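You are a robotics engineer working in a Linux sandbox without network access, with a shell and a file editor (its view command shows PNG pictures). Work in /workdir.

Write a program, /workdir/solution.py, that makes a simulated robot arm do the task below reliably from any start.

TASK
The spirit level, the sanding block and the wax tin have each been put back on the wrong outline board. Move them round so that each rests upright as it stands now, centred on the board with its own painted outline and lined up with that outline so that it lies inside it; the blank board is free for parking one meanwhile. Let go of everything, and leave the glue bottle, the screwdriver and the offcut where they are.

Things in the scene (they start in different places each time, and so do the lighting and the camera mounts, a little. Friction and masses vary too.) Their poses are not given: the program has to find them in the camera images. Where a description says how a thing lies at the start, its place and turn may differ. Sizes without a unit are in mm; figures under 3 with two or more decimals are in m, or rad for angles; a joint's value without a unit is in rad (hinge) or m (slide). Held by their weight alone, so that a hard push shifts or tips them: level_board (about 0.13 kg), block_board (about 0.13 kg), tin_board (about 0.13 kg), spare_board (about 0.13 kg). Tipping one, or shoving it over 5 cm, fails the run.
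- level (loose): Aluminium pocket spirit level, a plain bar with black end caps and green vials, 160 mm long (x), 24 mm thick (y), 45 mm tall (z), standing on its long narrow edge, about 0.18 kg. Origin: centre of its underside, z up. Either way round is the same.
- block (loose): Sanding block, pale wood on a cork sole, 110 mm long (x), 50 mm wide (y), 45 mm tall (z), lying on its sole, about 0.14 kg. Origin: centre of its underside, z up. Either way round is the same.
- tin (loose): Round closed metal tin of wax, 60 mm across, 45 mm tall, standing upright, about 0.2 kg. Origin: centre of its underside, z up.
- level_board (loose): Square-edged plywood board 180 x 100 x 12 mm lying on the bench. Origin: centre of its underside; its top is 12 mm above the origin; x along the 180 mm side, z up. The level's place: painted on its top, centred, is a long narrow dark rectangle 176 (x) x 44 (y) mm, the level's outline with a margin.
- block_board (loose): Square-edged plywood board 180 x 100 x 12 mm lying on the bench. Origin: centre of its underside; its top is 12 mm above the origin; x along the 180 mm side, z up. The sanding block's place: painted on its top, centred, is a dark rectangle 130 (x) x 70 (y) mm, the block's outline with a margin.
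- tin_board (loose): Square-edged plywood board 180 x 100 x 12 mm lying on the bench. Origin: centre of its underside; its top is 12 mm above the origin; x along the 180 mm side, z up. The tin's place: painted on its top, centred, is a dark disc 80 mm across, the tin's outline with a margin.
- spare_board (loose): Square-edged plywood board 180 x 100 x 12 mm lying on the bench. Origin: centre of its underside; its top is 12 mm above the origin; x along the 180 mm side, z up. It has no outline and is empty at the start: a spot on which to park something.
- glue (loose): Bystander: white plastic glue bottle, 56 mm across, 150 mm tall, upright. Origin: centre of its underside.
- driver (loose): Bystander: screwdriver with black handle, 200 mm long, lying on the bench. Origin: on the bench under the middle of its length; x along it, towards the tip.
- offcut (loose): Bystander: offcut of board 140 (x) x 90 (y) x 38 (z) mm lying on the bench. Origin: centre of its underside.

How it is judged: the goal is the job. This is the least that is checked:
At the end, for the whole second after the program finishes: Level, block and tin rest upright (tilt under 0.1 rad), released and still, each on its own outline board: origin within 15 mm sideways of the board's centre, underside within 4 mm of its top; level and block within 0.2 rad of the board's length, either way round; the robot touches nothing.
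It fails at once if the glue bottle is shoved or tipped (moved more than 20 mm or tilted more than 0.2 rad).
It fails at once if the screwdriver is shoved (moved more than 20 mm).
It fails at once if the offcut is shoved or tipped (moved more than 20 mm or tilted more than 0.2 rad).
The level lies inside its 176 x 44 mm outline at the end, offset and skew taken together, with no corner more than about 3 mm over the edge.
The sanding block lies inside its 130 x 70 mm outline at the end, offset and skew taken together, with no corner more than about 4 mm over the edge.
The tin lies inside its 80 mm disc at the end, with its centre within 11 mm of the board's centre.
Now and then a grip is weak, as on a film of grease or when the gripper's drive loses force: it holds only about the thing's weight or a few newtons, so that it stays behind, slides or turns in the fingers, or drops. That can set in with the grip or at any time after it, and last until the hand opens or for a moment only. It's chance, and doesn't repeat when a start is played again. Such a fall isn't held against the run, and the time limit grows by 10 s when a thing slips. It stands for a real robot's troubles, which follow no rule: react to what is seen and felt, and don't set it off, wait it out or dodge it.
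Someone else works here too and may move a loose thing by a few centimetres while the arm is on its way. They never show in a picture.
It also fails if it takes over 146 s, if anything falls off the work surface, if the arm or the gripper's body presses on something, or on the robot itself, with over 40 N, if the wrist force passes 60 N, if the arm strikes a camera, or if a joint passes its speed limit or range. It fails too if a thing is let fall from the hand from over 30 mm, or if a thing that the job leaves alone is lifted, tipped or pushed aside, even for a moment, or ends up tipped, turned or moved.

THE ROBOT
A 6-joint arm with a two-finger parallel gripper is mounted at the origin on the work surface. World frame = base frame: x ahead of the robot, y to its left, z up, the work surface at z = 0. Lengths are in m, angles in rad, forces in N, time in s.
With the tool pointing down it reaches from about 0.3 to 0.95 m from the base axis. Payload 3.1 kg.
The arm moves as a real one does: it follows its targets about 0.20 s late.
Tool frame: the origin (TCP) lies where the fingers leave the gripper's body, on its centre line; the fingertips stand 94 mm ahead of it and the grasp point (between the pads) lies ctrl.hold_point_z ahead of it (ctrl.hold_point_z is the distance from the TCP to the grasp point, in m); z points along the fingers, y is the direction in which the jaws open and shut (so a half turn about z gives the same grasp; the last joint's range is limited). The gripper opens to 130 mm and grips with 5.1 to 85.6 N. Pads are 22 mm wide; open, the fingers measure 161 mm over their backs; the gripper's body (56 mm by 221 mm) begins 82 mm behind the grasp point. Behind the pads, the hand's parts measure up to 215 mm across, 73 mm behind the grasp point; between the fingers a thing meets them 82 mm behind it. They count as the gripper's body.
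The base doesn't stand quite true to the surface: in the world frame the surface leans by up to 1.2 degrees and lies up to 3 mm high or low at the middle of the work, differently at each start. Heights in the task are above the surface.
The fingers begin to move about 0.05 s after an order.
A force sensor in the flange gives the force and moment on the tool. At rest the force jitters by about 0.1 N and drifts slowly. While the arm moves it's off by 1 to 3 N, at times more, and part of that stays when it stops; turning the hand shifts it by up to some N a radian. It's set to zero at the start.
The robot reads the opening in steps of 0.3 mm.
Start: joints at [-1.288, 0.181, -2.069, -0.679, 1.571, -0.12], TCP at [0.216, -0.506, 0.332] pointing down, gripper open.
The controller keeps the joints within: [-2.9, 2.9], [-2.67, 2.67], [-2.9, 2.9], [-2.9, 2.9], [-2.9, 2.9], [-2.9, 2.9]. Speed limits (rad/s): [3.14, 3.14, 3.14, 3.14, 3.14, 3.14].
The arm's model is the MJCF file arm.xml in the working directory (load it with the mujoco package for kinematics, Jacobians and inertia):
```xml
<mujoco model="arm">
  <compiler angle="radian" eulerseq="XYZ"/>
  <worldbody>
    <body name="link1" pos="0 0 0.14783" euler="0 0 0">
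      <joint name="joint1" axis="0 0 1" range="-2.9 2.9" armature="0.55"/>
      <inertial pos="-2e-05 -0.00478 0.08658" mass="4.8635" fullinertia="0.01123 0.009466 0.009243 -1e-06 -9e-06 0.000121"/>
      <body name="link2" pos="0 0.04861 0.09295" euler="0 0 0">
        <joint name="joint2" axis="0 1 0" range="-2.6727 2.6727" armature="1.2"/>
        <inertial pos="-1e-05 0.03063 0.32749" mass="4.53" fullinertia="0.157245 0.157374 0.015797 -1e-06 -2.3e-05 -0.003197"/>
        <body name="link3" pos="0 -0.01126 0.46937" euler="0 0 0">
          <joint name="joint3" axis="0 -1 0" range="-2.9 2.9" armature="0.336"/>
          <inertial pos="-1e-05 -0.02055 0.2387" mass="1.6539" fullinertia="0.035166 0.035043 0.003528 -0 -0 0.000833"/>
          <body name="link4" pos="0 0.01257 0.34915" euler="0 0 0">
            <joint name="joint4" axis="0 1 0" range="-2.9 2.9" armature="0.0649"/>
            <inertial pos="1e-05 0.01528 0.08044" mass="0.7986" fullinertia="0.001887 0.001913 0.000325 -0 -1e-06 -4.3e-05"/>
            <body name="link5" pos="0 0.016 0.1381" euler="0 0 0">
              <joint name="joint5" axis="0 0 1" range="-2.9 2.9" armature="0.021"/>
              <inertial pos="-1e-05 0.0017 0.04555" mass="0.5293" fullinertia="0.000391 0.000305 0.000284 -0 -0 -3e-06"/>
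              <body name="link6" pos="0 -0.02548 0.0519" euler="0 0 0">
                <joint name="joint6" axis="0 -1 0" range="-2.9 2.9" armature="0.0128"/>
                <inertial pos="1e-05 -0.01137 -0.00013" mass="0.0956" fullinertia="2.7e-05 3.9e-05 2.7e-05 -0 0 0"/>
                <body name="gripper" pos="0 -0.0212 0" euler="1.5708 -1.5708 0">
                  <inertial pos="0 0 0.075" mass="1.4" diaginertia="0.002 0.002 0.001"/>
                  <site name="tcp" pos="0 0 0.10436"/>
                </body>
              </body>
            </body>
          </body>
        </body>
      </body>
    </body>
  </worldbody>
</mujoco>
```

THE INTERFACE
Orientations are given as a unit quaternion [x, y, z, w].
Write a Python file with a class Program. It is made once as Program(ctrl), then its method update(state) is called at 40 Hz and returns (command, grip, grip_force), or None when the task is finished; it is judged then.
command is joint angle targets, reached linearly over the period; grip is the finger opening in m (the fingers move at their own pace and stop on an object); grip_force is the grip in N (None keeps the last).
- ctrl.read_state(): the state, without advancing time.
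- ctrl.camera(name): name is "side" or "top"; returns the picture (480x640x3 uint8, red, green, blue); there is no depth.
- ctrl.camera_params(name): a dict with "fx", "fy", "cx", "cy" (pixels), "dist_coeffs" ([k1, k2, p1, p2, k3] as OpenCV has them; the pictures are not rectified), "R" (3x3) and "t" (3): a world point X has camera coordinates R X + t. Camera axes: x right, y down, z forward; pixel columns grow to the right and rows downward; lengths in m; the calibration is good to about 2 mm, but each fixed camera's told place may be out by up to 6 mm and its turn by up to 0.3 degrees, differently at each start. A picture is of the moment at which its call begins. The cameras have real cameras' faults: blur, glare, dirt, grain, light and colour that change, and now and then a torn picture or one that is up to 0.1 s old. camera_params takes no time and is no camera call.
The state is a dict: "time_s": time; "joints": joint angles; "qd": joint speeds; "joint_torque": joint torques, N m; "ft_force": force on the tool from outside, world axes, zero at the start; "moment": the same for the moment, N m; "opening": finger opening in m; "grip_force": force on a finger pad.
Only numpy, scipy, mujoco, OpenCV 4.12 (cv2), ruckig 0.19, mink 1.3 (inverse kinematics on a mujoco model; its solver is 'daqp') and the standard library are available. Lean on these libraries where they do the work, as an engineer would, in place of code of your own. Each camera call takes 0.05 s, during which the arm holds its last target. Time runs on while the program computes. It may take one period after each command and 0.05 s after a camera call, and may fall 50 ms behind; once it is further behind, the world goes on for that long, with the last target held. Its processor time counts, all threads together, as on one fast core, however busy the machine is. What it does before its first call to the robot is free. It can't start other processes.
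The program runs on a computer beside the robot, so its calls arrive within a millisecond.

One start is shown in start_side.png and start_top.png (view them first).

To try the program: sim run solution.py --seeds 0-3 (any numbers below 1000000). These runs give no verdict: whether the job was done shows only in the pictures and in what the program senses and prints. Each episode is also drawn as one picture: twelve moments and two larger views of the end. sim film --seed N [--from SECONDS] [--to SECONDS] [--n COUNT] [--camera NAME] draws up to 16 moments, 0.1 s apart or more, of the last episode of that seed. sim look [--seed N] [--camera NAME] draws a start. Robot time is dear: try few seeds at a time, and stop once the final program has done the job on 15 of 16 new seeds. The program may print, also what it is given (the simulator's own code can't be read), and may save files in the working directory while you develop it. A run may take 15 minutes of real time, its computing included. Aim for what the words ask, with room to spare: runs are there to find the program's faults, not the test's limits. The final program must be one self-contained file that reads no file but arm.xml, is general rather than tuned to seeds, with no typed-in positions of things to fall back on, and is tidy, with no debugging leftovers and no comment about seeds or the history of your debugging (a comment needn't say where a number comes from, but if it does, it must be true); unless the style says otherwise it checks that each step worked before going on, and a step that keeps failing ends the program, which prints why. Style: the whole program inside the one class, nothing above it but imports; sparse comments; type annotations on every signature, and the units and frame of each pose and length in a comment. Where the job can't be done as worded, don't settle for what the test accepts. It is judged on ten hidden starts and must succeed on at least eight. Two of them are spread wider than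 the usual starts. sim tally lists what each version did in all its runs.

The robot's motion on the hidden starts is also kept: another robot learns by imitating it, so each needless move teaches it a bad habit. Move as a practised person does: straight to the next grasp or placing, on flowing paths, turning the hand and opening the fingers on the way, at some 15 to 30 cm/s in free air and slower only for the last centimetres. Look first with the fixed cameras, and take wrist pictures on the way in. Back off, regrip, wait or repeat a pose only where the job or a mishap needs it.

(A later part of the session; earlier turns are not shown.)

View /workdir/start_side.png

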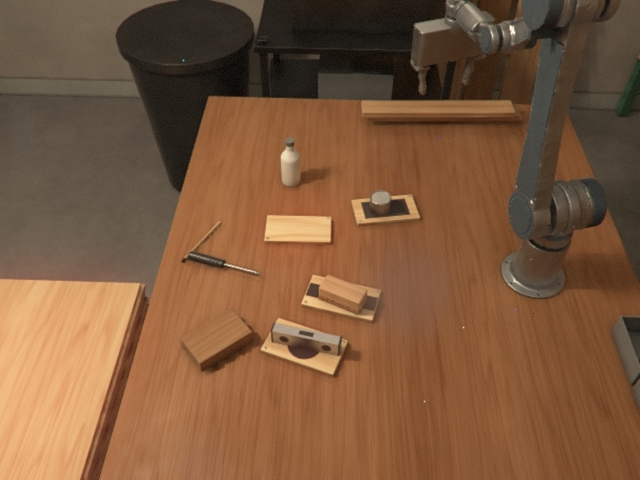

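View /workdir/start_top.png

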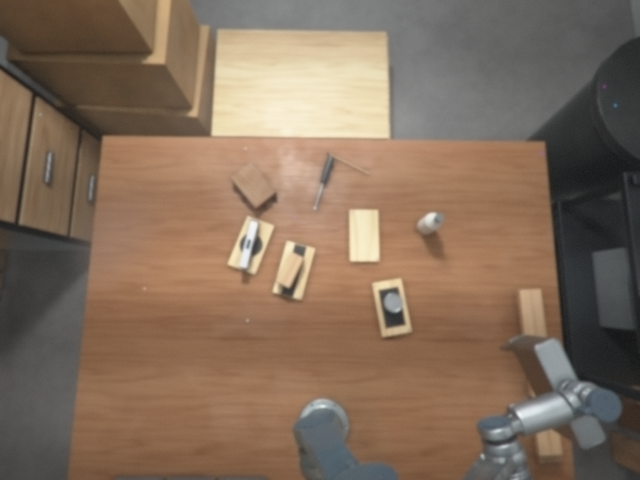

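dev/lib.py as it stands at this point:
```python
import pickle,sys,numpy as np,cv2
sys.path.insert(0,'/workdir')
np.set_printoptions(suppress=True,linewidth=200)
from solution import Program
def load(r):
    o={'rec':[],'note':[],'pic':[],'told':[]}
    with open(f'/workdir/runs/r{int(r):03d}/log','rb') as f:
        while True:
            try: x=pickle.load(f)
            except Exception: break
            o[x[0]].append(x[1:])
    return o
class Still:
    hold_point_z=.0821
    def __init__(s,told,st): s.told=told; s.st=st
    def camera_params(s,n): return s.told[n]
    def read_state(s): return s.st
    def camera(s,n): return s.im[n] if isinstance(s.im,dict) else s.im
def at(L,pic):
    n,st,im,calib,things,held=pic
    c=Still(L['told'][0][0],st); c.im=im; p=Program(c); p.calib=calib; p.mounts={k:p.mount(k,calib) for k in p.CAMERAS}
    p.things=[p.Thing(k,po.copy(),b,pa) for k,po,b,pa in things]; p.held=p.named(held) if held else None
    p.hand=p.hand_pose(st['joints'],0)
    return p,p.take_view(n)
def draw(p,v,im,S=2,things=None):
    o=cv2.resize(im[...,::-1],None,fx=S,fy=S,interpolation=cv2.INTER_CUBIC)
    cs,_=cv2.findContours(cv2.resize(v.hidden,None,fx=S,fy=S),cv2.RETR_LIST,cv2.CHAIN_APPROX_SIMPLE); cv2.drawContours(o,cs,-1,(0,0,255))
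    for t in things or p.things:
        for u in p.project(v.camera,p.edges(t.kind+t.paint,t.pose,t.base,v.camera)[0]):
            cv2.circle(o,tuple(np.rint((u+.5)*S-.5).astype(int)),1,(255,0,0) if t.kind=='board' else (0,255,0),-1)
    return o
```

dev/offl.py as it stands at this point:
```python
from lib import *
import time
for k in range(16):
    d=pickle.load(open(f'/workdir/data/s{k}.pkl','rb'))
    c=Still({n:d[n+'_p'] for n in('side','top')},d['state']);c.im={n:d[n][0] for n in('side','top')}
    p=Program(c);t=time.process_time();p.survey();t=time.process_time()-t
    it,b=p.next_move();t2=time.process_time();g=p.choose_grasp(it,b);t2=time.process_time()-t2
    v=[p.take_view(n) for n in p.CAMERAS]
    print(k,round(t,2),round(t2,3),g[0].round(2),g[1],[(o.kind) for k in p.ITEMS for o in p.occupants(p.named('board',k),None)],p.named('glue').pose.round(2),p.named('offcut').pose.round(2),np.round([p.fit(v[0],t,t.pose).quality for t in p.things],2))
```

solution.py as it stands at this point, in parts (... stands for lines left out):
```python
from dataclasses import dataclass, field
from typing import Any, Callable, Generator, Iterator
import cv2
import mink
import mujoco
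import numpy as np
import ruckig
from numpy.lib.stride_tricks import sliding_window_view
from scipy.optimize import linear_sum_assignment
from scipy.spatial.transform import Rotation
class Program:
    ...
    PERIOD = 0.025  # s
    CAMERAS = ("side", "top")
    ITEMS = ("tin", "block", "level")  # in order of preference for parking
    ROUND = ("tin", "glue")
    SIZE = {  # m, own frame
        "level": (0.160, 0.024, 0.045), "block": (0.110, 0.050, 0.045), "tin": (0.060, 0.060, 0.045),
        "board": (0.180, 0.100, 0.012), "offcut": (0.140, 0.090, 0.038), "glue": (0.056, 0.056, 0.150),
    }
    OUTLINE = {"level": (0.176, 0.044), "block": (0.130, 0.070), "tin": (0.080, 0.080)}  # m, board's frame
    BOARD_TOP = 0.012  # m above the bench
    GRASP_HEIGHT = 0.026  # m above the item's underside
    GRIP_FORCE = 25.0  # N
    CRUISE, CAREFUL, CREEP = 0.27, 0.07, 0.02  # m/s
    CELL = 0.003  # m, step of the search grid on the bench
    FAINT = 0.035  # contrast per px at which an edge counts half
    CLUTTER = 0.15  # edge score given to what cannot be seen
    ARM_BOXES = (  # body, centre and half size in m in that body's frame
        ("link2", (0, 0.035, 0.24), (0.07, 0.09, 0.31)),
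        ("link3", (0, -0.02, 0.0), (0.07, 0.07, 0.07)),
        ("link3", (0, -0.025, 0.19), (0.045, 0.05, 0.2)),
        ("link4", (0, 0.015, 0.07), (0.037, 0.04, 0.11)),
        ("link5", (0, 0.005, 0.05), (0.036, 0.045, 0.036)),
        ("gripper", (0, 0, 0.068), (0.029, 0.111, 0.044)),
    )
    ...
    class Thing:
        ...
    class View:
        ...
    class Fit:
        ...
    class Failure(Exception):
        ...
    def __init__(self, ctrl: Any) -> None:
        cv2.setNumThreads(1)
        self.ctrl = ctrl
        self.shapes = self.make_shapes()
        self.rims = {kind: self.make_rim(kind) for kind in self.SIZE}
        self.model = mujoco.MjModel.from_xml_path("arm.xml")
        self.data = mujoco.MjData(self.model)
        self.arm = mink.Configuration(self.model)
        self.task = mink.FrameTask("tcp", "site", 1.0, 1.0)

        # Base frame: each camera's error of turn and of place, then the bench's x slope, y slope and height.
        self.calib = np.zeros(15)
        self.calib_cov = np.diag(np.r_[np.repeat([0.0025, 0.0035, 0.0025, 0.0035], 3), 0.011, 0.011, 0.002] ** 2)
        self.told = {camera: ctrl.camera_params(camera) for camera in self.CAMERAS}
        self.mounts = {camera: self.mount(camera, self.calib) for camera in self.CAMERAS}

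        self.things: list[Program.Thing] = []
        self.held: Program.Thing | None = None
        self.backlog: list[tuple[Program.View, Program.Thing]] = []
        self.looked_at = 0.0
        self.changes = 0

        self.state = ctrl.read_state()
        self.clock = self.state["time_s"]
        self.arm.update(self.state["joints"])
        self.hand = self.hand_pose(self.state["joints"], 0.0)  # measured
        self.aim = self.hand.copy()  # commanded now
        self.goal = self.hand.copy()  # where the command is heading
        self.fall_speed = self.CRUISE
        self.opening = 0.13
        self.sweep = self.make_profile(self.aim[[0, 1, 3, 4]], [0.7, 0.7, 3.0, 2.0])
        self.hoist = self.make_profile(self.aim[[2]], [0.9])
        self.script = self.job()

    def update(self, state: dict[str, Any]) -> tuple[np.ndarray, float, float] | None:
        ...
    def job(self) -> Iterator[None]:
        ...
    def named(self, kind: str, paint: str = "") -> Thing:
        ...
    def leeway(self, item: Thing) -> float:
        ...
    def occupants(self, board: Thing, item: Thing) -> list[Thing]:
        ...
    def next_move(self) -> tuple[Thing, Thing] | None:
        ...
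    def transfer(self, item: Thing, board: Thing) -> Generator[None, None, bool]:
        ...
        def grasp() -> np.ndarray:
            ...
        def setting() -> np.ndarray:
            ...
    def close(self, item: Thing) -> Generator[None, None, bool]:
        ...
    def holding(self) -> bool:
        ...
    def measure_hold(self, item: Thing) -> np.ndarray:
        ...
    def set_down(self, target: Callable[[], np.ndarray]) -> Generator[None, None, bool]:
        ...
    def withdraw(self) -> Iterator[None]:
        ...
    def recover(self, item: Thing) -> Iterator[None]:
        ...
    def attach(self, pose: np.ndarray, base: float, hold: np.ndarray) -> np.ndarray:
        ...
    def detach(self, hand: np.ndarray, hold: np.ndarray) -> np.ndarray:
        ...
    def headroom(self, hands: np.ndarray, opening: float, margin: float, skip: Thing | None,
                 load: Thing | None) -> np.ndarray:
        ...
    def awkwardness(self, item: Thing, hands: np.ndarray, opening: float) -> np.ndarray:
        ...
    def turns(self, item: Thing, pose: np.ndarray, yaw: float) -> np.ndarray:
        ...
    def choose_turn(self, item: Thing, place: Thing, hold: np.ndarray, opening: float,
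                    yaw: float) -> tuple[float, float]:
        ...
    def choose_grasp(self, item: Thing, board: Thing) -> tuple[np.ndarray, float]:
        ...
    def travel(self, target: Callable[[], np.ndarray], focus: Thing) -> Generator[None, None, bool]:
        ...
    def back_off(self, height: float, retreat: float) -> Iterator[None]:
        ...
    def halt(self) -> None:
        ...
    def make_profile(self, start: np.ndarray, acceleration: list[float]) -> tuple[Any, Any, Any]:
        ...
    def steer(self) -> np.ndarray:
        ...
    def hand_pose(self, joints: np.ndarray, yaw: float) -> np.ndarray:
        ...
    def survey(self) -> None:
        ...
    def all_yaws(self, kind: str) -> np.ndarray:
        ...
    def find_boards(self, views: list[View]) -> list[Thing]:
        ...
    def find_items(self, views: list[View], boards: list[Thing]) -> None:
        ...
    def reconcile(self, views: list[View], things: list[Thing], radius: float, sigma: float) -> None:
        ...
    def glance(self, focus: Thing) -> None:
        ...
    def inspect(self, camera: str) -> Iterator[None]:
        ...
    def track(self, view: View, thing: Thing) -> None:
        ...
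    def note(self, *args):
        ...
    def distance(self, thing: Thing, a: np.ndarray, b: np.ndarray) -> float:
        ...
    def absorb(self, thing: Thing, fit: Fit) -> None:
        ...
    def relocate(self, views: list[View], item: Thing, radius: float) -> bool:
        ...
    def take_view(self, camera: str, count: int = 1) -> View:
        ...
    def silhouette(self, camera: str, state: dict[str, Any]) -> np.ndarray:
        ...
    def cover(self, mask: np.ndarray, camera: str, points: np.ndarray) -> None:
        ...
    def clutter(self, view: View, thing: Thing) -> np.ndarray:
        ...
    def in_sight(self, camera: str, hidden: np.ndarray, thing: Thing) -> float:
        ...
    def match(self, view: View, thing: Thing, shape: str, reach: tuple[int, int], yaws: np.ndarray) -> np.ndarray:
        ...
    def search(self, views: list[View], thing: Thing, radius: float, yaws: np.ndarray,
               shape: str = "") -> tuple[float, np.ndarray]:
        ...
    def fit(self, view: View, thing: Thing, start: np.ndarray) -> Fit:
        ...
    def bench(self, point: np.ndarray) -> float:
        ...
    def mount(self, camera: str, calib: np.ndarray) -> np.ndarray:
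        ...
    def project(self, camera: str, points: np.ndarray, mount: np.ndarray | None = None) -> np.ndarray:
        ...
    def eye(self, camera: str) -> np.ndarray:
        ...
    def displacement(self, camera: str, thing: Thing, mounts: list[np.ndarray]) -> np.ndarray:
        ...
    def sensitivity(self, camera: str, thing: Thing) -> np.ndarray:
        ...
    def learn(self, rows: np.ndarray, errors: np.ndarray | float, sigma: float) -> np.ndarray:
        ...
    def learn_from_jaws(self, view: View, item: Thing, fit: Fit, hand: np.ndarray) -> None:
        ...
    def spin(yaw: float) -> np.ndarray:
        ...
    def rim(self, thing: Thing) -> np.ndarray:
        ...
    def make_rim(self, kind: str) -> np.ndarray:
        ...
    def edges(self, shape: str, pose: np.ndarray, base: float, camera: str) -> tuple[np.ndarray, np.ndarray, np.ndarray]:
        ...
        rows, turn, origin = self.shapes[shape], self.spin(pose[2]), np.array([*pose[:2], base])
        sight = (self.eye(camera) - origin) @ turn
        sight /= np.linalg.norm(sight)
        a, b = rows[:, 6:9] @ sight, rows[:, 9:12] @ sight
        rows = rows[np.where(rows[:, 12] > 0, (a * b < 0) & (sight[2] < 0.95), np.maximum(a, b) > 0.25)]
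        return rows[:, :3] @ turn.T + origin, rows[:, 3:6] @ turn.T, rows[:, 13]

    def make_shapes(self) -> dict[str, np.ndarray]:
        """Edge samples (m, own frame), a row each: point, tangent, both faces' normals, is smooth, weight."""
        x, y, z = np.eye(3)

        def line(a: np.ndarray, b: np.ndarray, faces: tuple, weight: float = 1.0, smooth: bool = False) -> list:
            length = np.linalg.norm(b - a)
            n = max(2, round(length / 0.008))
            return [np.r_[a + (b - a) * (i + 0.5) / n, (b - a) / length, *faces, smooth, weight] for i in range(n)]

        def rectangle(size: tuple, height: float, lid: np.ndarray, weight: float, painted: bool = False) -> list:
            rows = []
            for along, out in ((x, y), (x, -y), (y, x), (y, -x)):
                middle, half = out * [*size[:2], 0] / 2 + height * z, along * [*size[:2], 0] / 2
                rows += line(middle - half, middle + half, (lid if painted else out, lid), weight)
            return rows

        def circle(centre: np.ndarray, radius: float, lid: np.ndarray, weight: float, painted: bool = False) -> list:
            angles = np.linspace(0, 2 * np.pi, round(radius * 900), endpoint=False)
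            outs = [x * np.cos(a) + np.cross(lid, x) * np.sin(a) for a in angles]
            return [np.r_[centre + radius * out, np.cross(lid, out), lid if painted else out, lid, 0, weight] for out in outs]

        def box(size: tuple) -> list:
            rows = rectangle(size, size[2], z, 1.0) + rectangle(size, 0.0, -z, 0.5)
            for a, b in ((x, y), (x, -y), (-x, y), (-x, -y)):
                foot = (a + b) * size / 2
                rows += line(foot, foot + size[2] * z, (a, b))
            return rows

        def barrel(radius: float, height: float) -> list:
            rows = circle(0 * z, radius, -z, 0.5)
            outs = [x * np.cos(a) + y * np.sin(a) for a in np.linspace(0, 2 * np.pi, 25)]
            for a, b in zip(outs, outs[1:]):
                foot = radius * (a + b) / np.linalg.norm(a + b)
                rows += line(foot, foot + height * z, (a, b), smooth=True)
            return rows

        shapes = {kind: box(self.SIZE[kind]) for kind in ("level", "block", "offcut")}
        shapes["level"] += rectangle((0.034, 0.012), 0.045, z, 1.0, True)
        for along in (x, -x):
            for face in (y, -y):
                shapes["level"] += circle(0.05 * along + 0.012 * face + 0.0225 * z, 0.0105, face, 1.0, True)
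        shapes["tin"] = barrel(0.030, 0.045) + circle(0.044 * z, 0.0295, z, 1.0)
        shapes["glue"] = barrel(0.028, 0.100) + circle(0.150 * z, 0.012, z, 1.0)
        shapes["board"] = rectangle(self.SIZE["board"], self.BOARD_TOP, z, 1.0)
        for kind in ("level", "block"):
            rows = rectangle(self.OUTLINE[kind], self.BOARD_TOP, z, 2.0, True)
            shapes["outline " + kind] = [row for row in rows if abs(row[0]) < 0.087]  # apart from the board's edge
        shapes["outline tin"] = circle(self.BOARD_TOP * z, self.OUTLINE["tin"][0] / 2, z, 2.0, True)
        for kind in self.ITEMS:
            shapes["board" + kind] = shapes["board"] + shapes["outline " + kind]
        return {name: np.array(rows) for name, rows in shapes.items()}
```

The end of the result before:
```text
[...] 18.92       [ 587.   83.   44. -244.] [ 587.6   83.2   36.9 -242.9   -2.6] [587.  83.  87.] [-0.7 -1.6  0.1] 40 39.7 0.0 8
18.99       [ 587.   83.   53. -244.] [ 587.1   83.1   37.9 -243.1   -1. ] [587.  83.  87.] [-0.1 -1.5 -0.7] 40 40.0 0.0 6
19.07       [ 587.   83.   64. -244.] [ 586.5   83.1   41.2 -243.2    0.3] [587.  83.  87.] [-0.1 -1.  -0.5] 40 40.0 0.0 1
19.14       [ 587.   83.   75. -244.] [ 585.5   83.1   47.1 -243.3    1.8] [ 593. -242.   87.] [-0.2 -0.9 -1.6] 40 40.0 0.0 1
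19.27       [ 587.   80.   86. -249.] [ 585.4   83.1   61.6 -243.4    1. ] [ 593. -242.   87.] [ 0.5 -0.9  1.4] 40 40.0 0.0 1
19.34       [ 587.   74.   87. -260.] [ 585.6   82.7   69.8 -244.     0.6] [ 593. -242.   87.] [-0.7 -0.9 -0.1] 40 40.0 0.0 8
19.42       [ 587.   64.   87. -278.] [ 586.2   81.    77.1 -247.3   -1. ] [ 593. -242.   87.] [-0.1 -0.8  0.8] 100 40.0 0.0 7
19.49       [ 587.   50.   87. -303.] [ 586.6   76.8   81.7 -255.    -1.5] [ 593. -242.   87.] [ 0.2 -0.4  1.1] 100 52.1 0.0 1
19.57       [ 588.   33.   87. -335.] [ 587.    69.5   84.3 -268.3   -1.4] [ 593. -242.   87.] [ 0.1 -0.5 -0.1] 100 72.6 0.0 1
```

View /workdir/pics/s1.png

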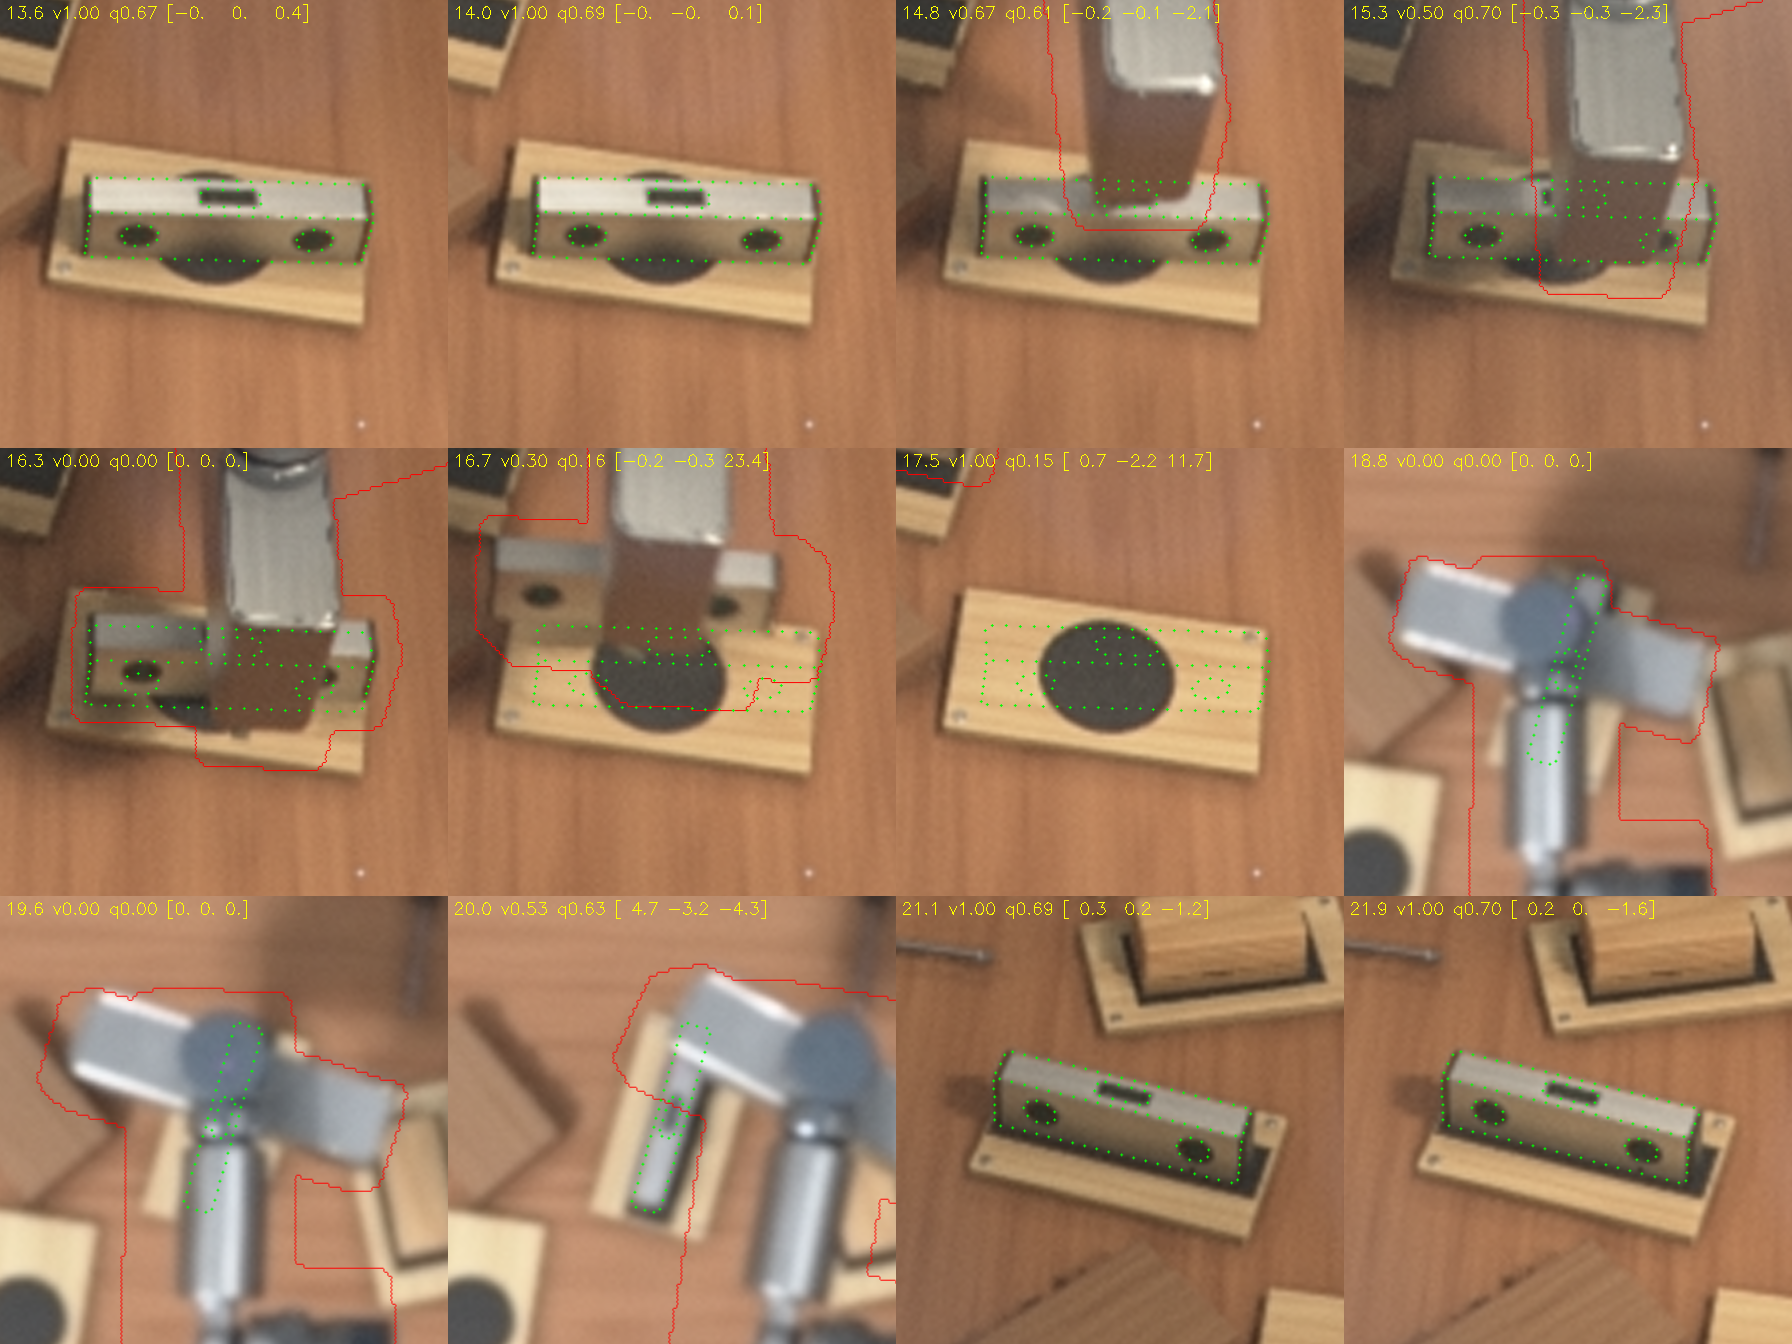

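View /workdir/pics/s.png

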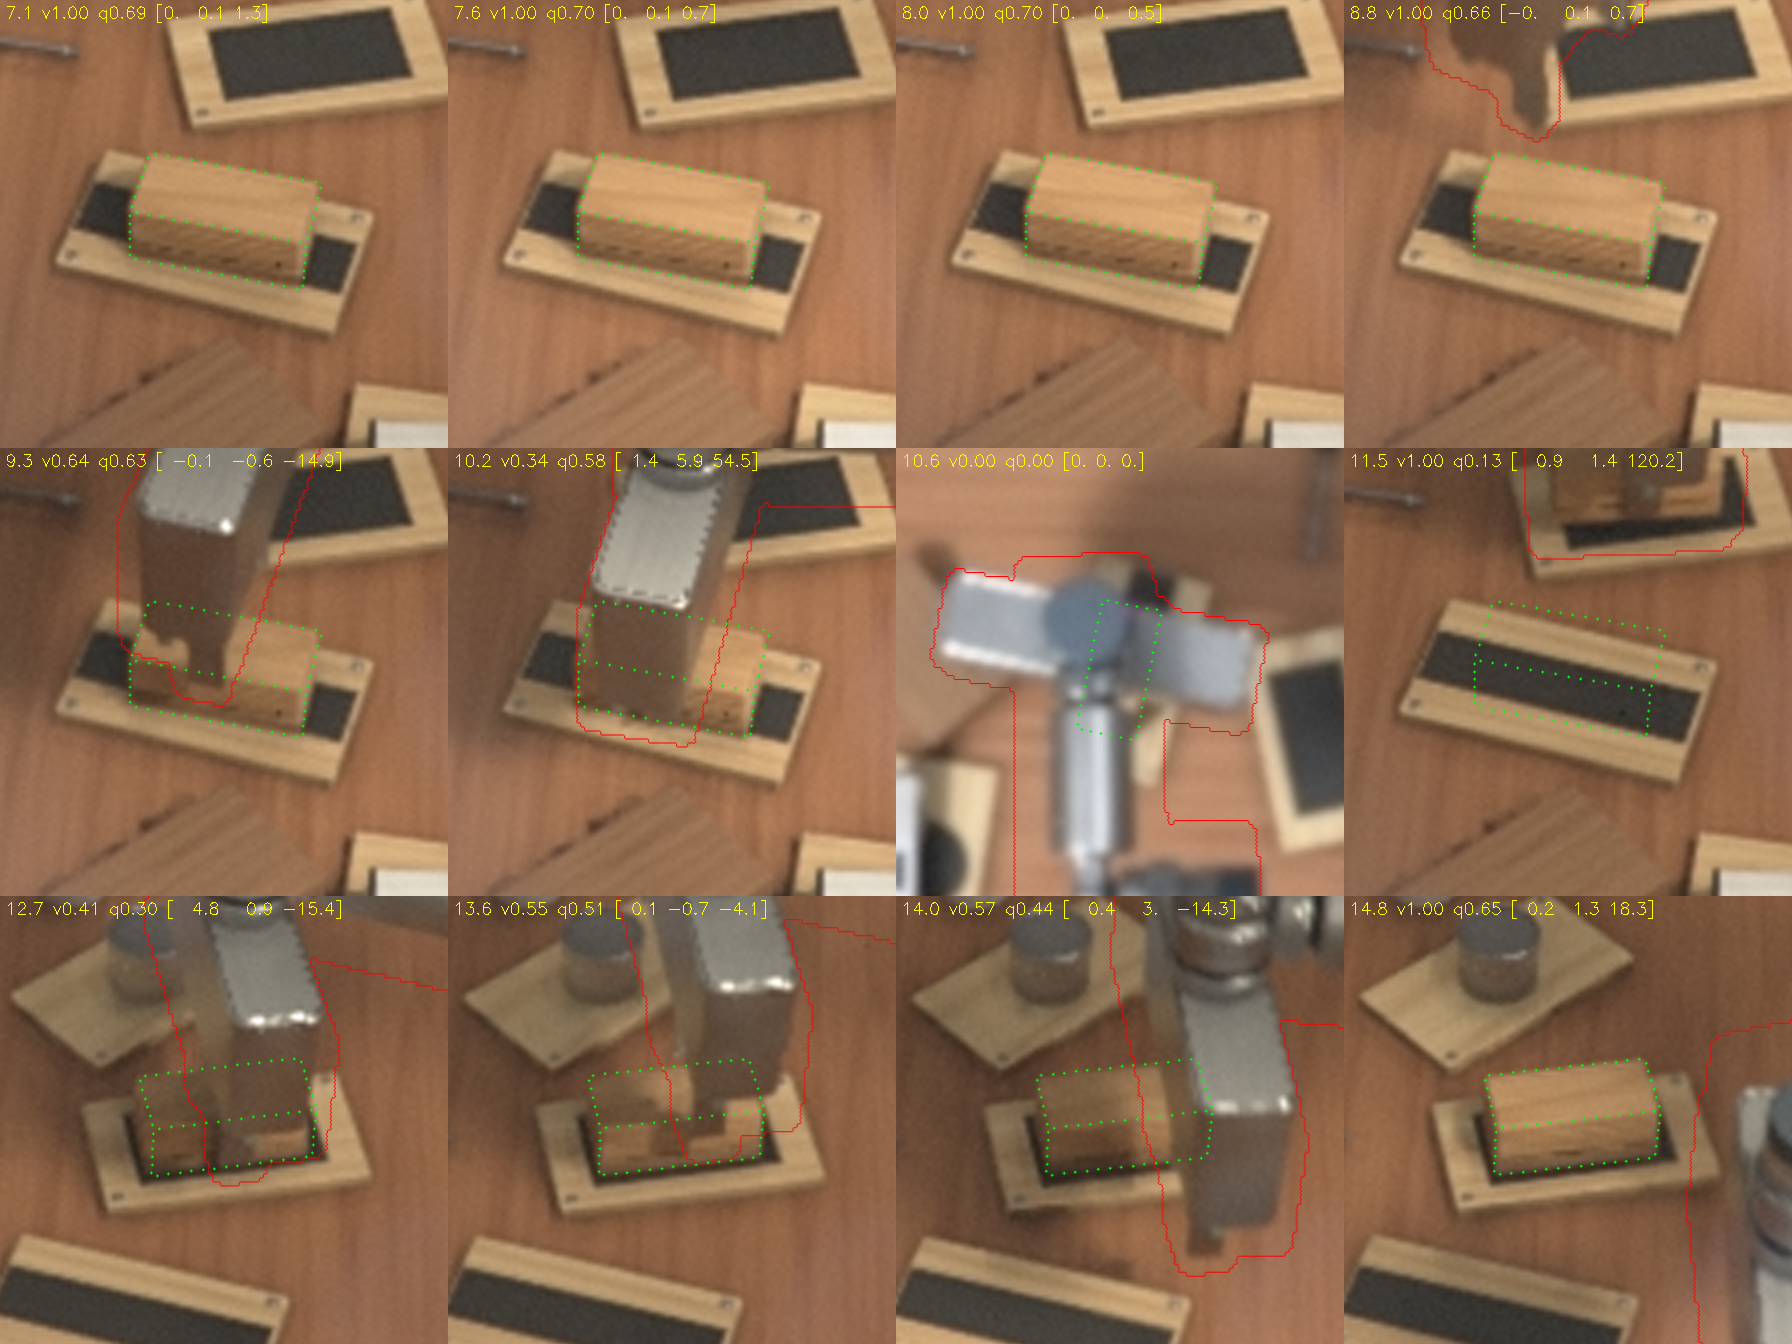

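```bash
cd /workdir; cat > dev/inhand.py <<'E'
from lib import *
for r in sys.argv[1:]:
  L=load(r); calib=L['pic'][-1][3]
  for name in('block','level'):
    prev=None
    for pic in L['pic']:
        n,st,im,_,things,held=pic
        if n!='side' or held!=name: continue
        p,v=at(L,(n,st,im,calib,things,''));t=p.named(name)
        h=p.hand; t.pose=np.r_[h[:2],h[3]]; t.base=h[2]-.026
        p.things=[t]
        f=p.fit(v,t,p.search([v],t,.015,t.pose[2:])[1])
        print(r,name,round(st['time_s'],1),(h*1e3).round(0),((f.pose[:2]-h[:2])@p.spin(h[3])[:2,:2]*1e3).round(1),round(f.visible,2),round(f.quality,2),'spd',np.abs(st['qd']).max().round(2))
E
python dev/inhand.py 0 2
cat > dev/tune.py <<'E'
from lib import *
import inspect,textwrap,solution
src=textwrap.dedent(inspect.getsource(Program.make_shapes))
S=[]
for k in range(16):
    d=pickle.load(open(f'/workdir/data/s{k}.pkl','rb'))
    c=Still({n:d[n+'_p'] for n in('side','top')},d['state']);c.im={n:d[n][1] for n in('side','top')}
    p=Program(c);p.survey();S.append((p,[p.take_view(n) for n in p.CAMERAS]))
for r in range(4):
    L=load(r)
    for pic in L['pic'][-2:]:
        pass
def ev(kind,reps):
    s=src
    for a,b in reps: assert a in s,a; s=s.replace(a,b)
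    g=dict(vars(solution));exec(s,g);sh=g['make_shapes'](S[0][0])
    Q=[];D=[]
    for p,v in S:
        p.shapes=sh;t=p.named(kind);f=[p.fit(x,t,p.fit(x,t,t.pose).pose) for x in v];Q.append([x.quality for x in f]);D.append((f[0].pose-f[1].pose)[:2]*1e3)
    print(kind,[b for a,b in reps],np.mean(Q,0).round(3),np.min(Q,0).round(2),np.mean(D,0).round(1),np.std(D,0).round(1))
for r in(.0295,.0285,.0275,.0265):
  for z in(.044,.045): ev('tin',[('circle(0.044 * z, 0.0295',f'circle({z} * z, {r}')])
for r in(.03,.029,.028,.027): ev('tin',[('circle(0.044 * z, 0.0295','circle(0.045 * z, 0.028'),('barrel(0.030',f'barrel({r}')])
for sz in[(.11,.05,.045),(.108,.048,.045),(.107,.047,.045),(.108,.048,.044),(.11,.05,.044),(.11,.05,.043)]: ev('block',[('shapes["tin"] =',f'shapes["block"]=box({sz});shapes["tin"] =')])
for sz in[(.16,.024,.045),(.156,.024,.045),(.153,.024,.045),(.156,.022,.045),(.156,.024,.044)]: ev('level',[('shapes["level"] += rect',f'shapes["level"]=box({sz});shapes["level"] += rect')])
for a,bs in[('0.05 * along',['0.048 * along','0.052 * along']),('0.0225 * z',['0.021 * z','0.024 * z']),('0.0105,',['0.0095,','0.0115,']),('(0.034, 0.012)',['(0.032, 0.012)','(0.036, 0.012)','(0.034, 0.014)'])]:
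    for b in bs: ev('level',[(a,b)])
for a,bs in[('0.028, 0.100',['0.028, 0.100','0.027, 0.100','0.028, 0.09']),('0.150 * z, 0.012',['0.148 * z, 0.012','0.150 * z, 0.0135'])]:
    for b in bs: ev('glue',[(a,b)])
E
python dev/tune.py
```

```text
0 block 10.2 [ 581.   90.   39. -163.   -2.] [1.7 5.3] 0.44 0.57 spd 0.02
0 block 11.5 [545. -61.  72. 157.   1.] [4.1 5.9] 0.36 0.4 spd 0.74
0 level 15.9 [408. 260.  38.  30.  -1.] [-0.  -0.5] 0.51 0.66 spd 0.02
0 level 16.3 [406. 259.  51.  29.   5.] [0.8 2.5] 0.49 0.7 spd 0.41
0 level 16.7 [433. 234.  79. -13.   2.] [-0.1 -0.6] 0.44 0.66 spd 0.41
0 level 17.1 [ 511.  159.   82. -118.   -1.] [ 0.6 -0.6] 0.44 0.63 spd 0.42
0 level 17.5 [ 577.   91.   67. -222.   -1.] [-0.4  0. ] 0.47 0.78 spd 0.25
2 block 12.9 [ 675.  -94.   38. -478.   -1.] [ 4.2 -4.4] 0.45 0.36 spd 0.01
2 block 13.3 [ 672.  -93.   51. -477.    4.] [ 2.9 -1.9] 0.44 0.48 spd 0.28
2 block 13.8 [ 643.  -42.   98. -451.    0.] [1.9 1.2] 0.46 0.49 spd 0.39
2 block 14.2 [ 588.   56.  101. -408.    2.] [ 1.  -0.5] 0.46 0.44 spd 0.4
2 block 14.6 [ 533.  154.  101. -365.    2.] [-0.3 -1.6] 0.4 0.44 spd 0.46
2 block 15.0 [ 477.  252.  101. -323.    2.] [-3.7  2.9] 0.39 0.34 spd 0.49
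2 block 15.5 [ 424.  337.   79. -276.   -0.] [-1.   0.2] 0.34 0.55 spd 0.38
2 level 19.1 [ 492.  186.   39. -105.   -1.] [-1.1  0.1] 0.58 0.63 spd 0.02
2 level 19.5 [ 489.  185.   48. -106.    5.] [0.5 0.1] 0.58 0.66 spd 0.3
2 level 20.0 [ 520.  145.   71. -138.    1.] [1.  0.7] 0.45 0.63 spd 0.4
2 level 21.0 [ 660.  -84.   73. -301.   -4.] [ 0.4 -2.4] 0.36 0.68 spd 0.37
tin ['circle(0.044 * z, 0.0295'] [0.551 0.589] [0.38 0.46] [-0.5 -1.1] [1.1 1.2]
tin ['circle(0.045 * z, 0.0295'] [0.55  0.587] [0.37 0.45] [-0.4 -0.2] [1.1 1.2]
tin ['circle(0.044 * z, 0.0285'] [0.457 0.567] [0.37 0.41] [-0.6 -0.5] [1.6 1.9]
tin ['circle(0.045 * z, 0.0285'] [0.471 0.568] [0.37 0.41] [-0.5  0. ] [1.6 2. ]
tin ['circle(0.044 * z, 0.0275'] [0.445 0.475] [0.31 0.31] [-0.4 -0.5] [1.5 3.7]
tin ['circle(0.045 * z, 0.0275'] [0.449 0.478] [0.32 0.32] [-0.1 -1.2] [1.2 3. ]
tin ['circle(0.044 * z, 0.0265'] [0.421 0.44 ] [0.24 0.35] [-0.3  1.1] [2.4 4.9]
tin ['circle(0.045 * z, 0.0265'] [0.429 0.434] [0.34 0.35] [-0.3 -0.8] [2.4 4.2]
tin ['circle(0.045 * z, 0.028', 'barrel(0.03'] [0.447 0.53 ] [0.28 0.41] [-0.3 -0.6] [1.2 2.3]
tin ['circle(0.045 * z, 0.028', 'barrel(0.029'] [0.456 0.536] [0.31 0.41] [-0.4 -0.4] [1.5 2.4]
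tin ['circle(0.045 * z, 0.028', 'barrel(0.028'] [0.445 0.538] [0.31 0.41] [-0.3 -0.2] [1.7 2.4]
tin ['circle(0.045 * z, 0.028', 'barrel(0.027'] [0.444 0.532] [0.33 0.41] [-0.3  0.2] [1.9 2.9]
block ['shapes["block"]=box((0.11, 0.05, 0.045));shapes["tin"] ='] [0.643 0.526] [0.42 0.41] [-0.   0.1] [1.1 1.2]
block ['shapes["block"]=box((0.108, 0.048, 0.045));shapes["tin"] ='] [0.644 0.506] [0.47 0.38] [0.2 0.1] [1.2 1.2]
block ['shapes["block"]=box((0.107, 0.047, 0.045));shapes["tin"] ='] [0.584 0.489] [0.48 0.39] [0.3 0.3] [1.6 1.3]
block ['shapes["block"]=box((0.108, 0.048, 0.044));shapes["tin"] ='] [0.635 0.504] [0.47 0.37] [ 0.  -0.6] [1.2 1.1]
block ['shapes["block"]=box((0.11, 0.05, 0.044));shapes["tin"] ='] [0.651 0.521] [0.42 0.36] [-0.1 -0.7] [0.9 1.4]
block ['shapes["block"]=box((0.11, 0.05, 0.043));shapes["tin"] ='] [0.652 0.519] [0.38 0.35] [-0.1 -1.4] [0.9 1.5]
level ['shapes["level"]=box((0.16, 0.024, 0.045));shapes["level"] += rect'] [0.64  0.473] [0.55 0.34] [ 0.3 -0.7] [1.3 0.8]
level ['shapes["level"]=box((0.156, 0.024, 0.045));shapes["level"] += rect'] [0.646 0.504] [0.56 0.35] [-0.6 -0.4] [1.5 1.1]
level ['shapes["level"]=box((0.153, 0.024, 0.045));shapes["level"] += rect'] [0.712 0.51 ] [0.6  0.31] [-0.5 -0.4] [1.1 1.1]
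level ['shapes["level"]=box((0.156, 0.022, 0.045));shapes["level"] += rect'] [0.575 0.416] [0.47 0.31] [-0.4 -0.3] [1.4 1.5]
level ['shapes["level"]=box((0.156, 0.024, 0.044));shapes["level"] += rect'] [0.654 0.502] [0.58 0.34] [-0.6 -0.9] [1.5 0.9]
level ['0.048 * along'] [0.621 0.472] [0.53 0.33] [ 0.2 -0.7] [1.4 0.8]
level ['0.052 * along'] [0.614 0.474] [0.52 0.33] [ 0.2 -0.7] [1.4 0.9]
level ['0.021 * z'] [0.616 0.474] [0.54 0.34] [ 0.3 -1. ] [1.4 1. ]
level ['0.024 * z'] [0.631 0.475] [0.53 0.34] [ 0.3 -0.3] [1.2 0.7]
level ['0.0095,'] [0.62  0.473] [0.54 0.34] [ 0.3 -0.7] [1.3 0.9]
level ['0.0115,'] [0.624 0.473] [0.54 0.34] [ 0.3 -0.7] [1.3 0.8]
level ['(0.032, 0.012)'] [0.64  0.478] [0.55 0.34] [ 0.3 -0.7] [1.2 0.8]
level ['(0.036, 0.012)'] [0.632 0.469] [0.54 0.33] [ 0.2 -0.7] [1.5 0.8]
level ['(0.034, 0.014)'] [0.622 0.457] [0.53 0.32] [ 0.4 -0.6] [1.3 0.9]
glue ['0.028, 0.100'] [0.648 0.566] [0.5  0.39] [-0.7  1.1] [1.4 3.3]
glue ['0.027, 0.100'] [0.664 0.579] [0.58 0.33] [-0.   0.3] [1.3 3.3]
glue ['0.028, 0.09'] [0.664 0.56 ] [0.5  0.39] [-0.6  1. ] [1.4 3.3]
glue ['0.148 * z, 0.012'] [0.678 0.574] [0.51 0.4 ] [-0.8 -1.2] [1.3 2.9]
glue ['0.150 * z, 0.0135'] [0.627 0.541] [0.47 0.34] [ 0.3 -0. ] [1.1 2.6]
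```

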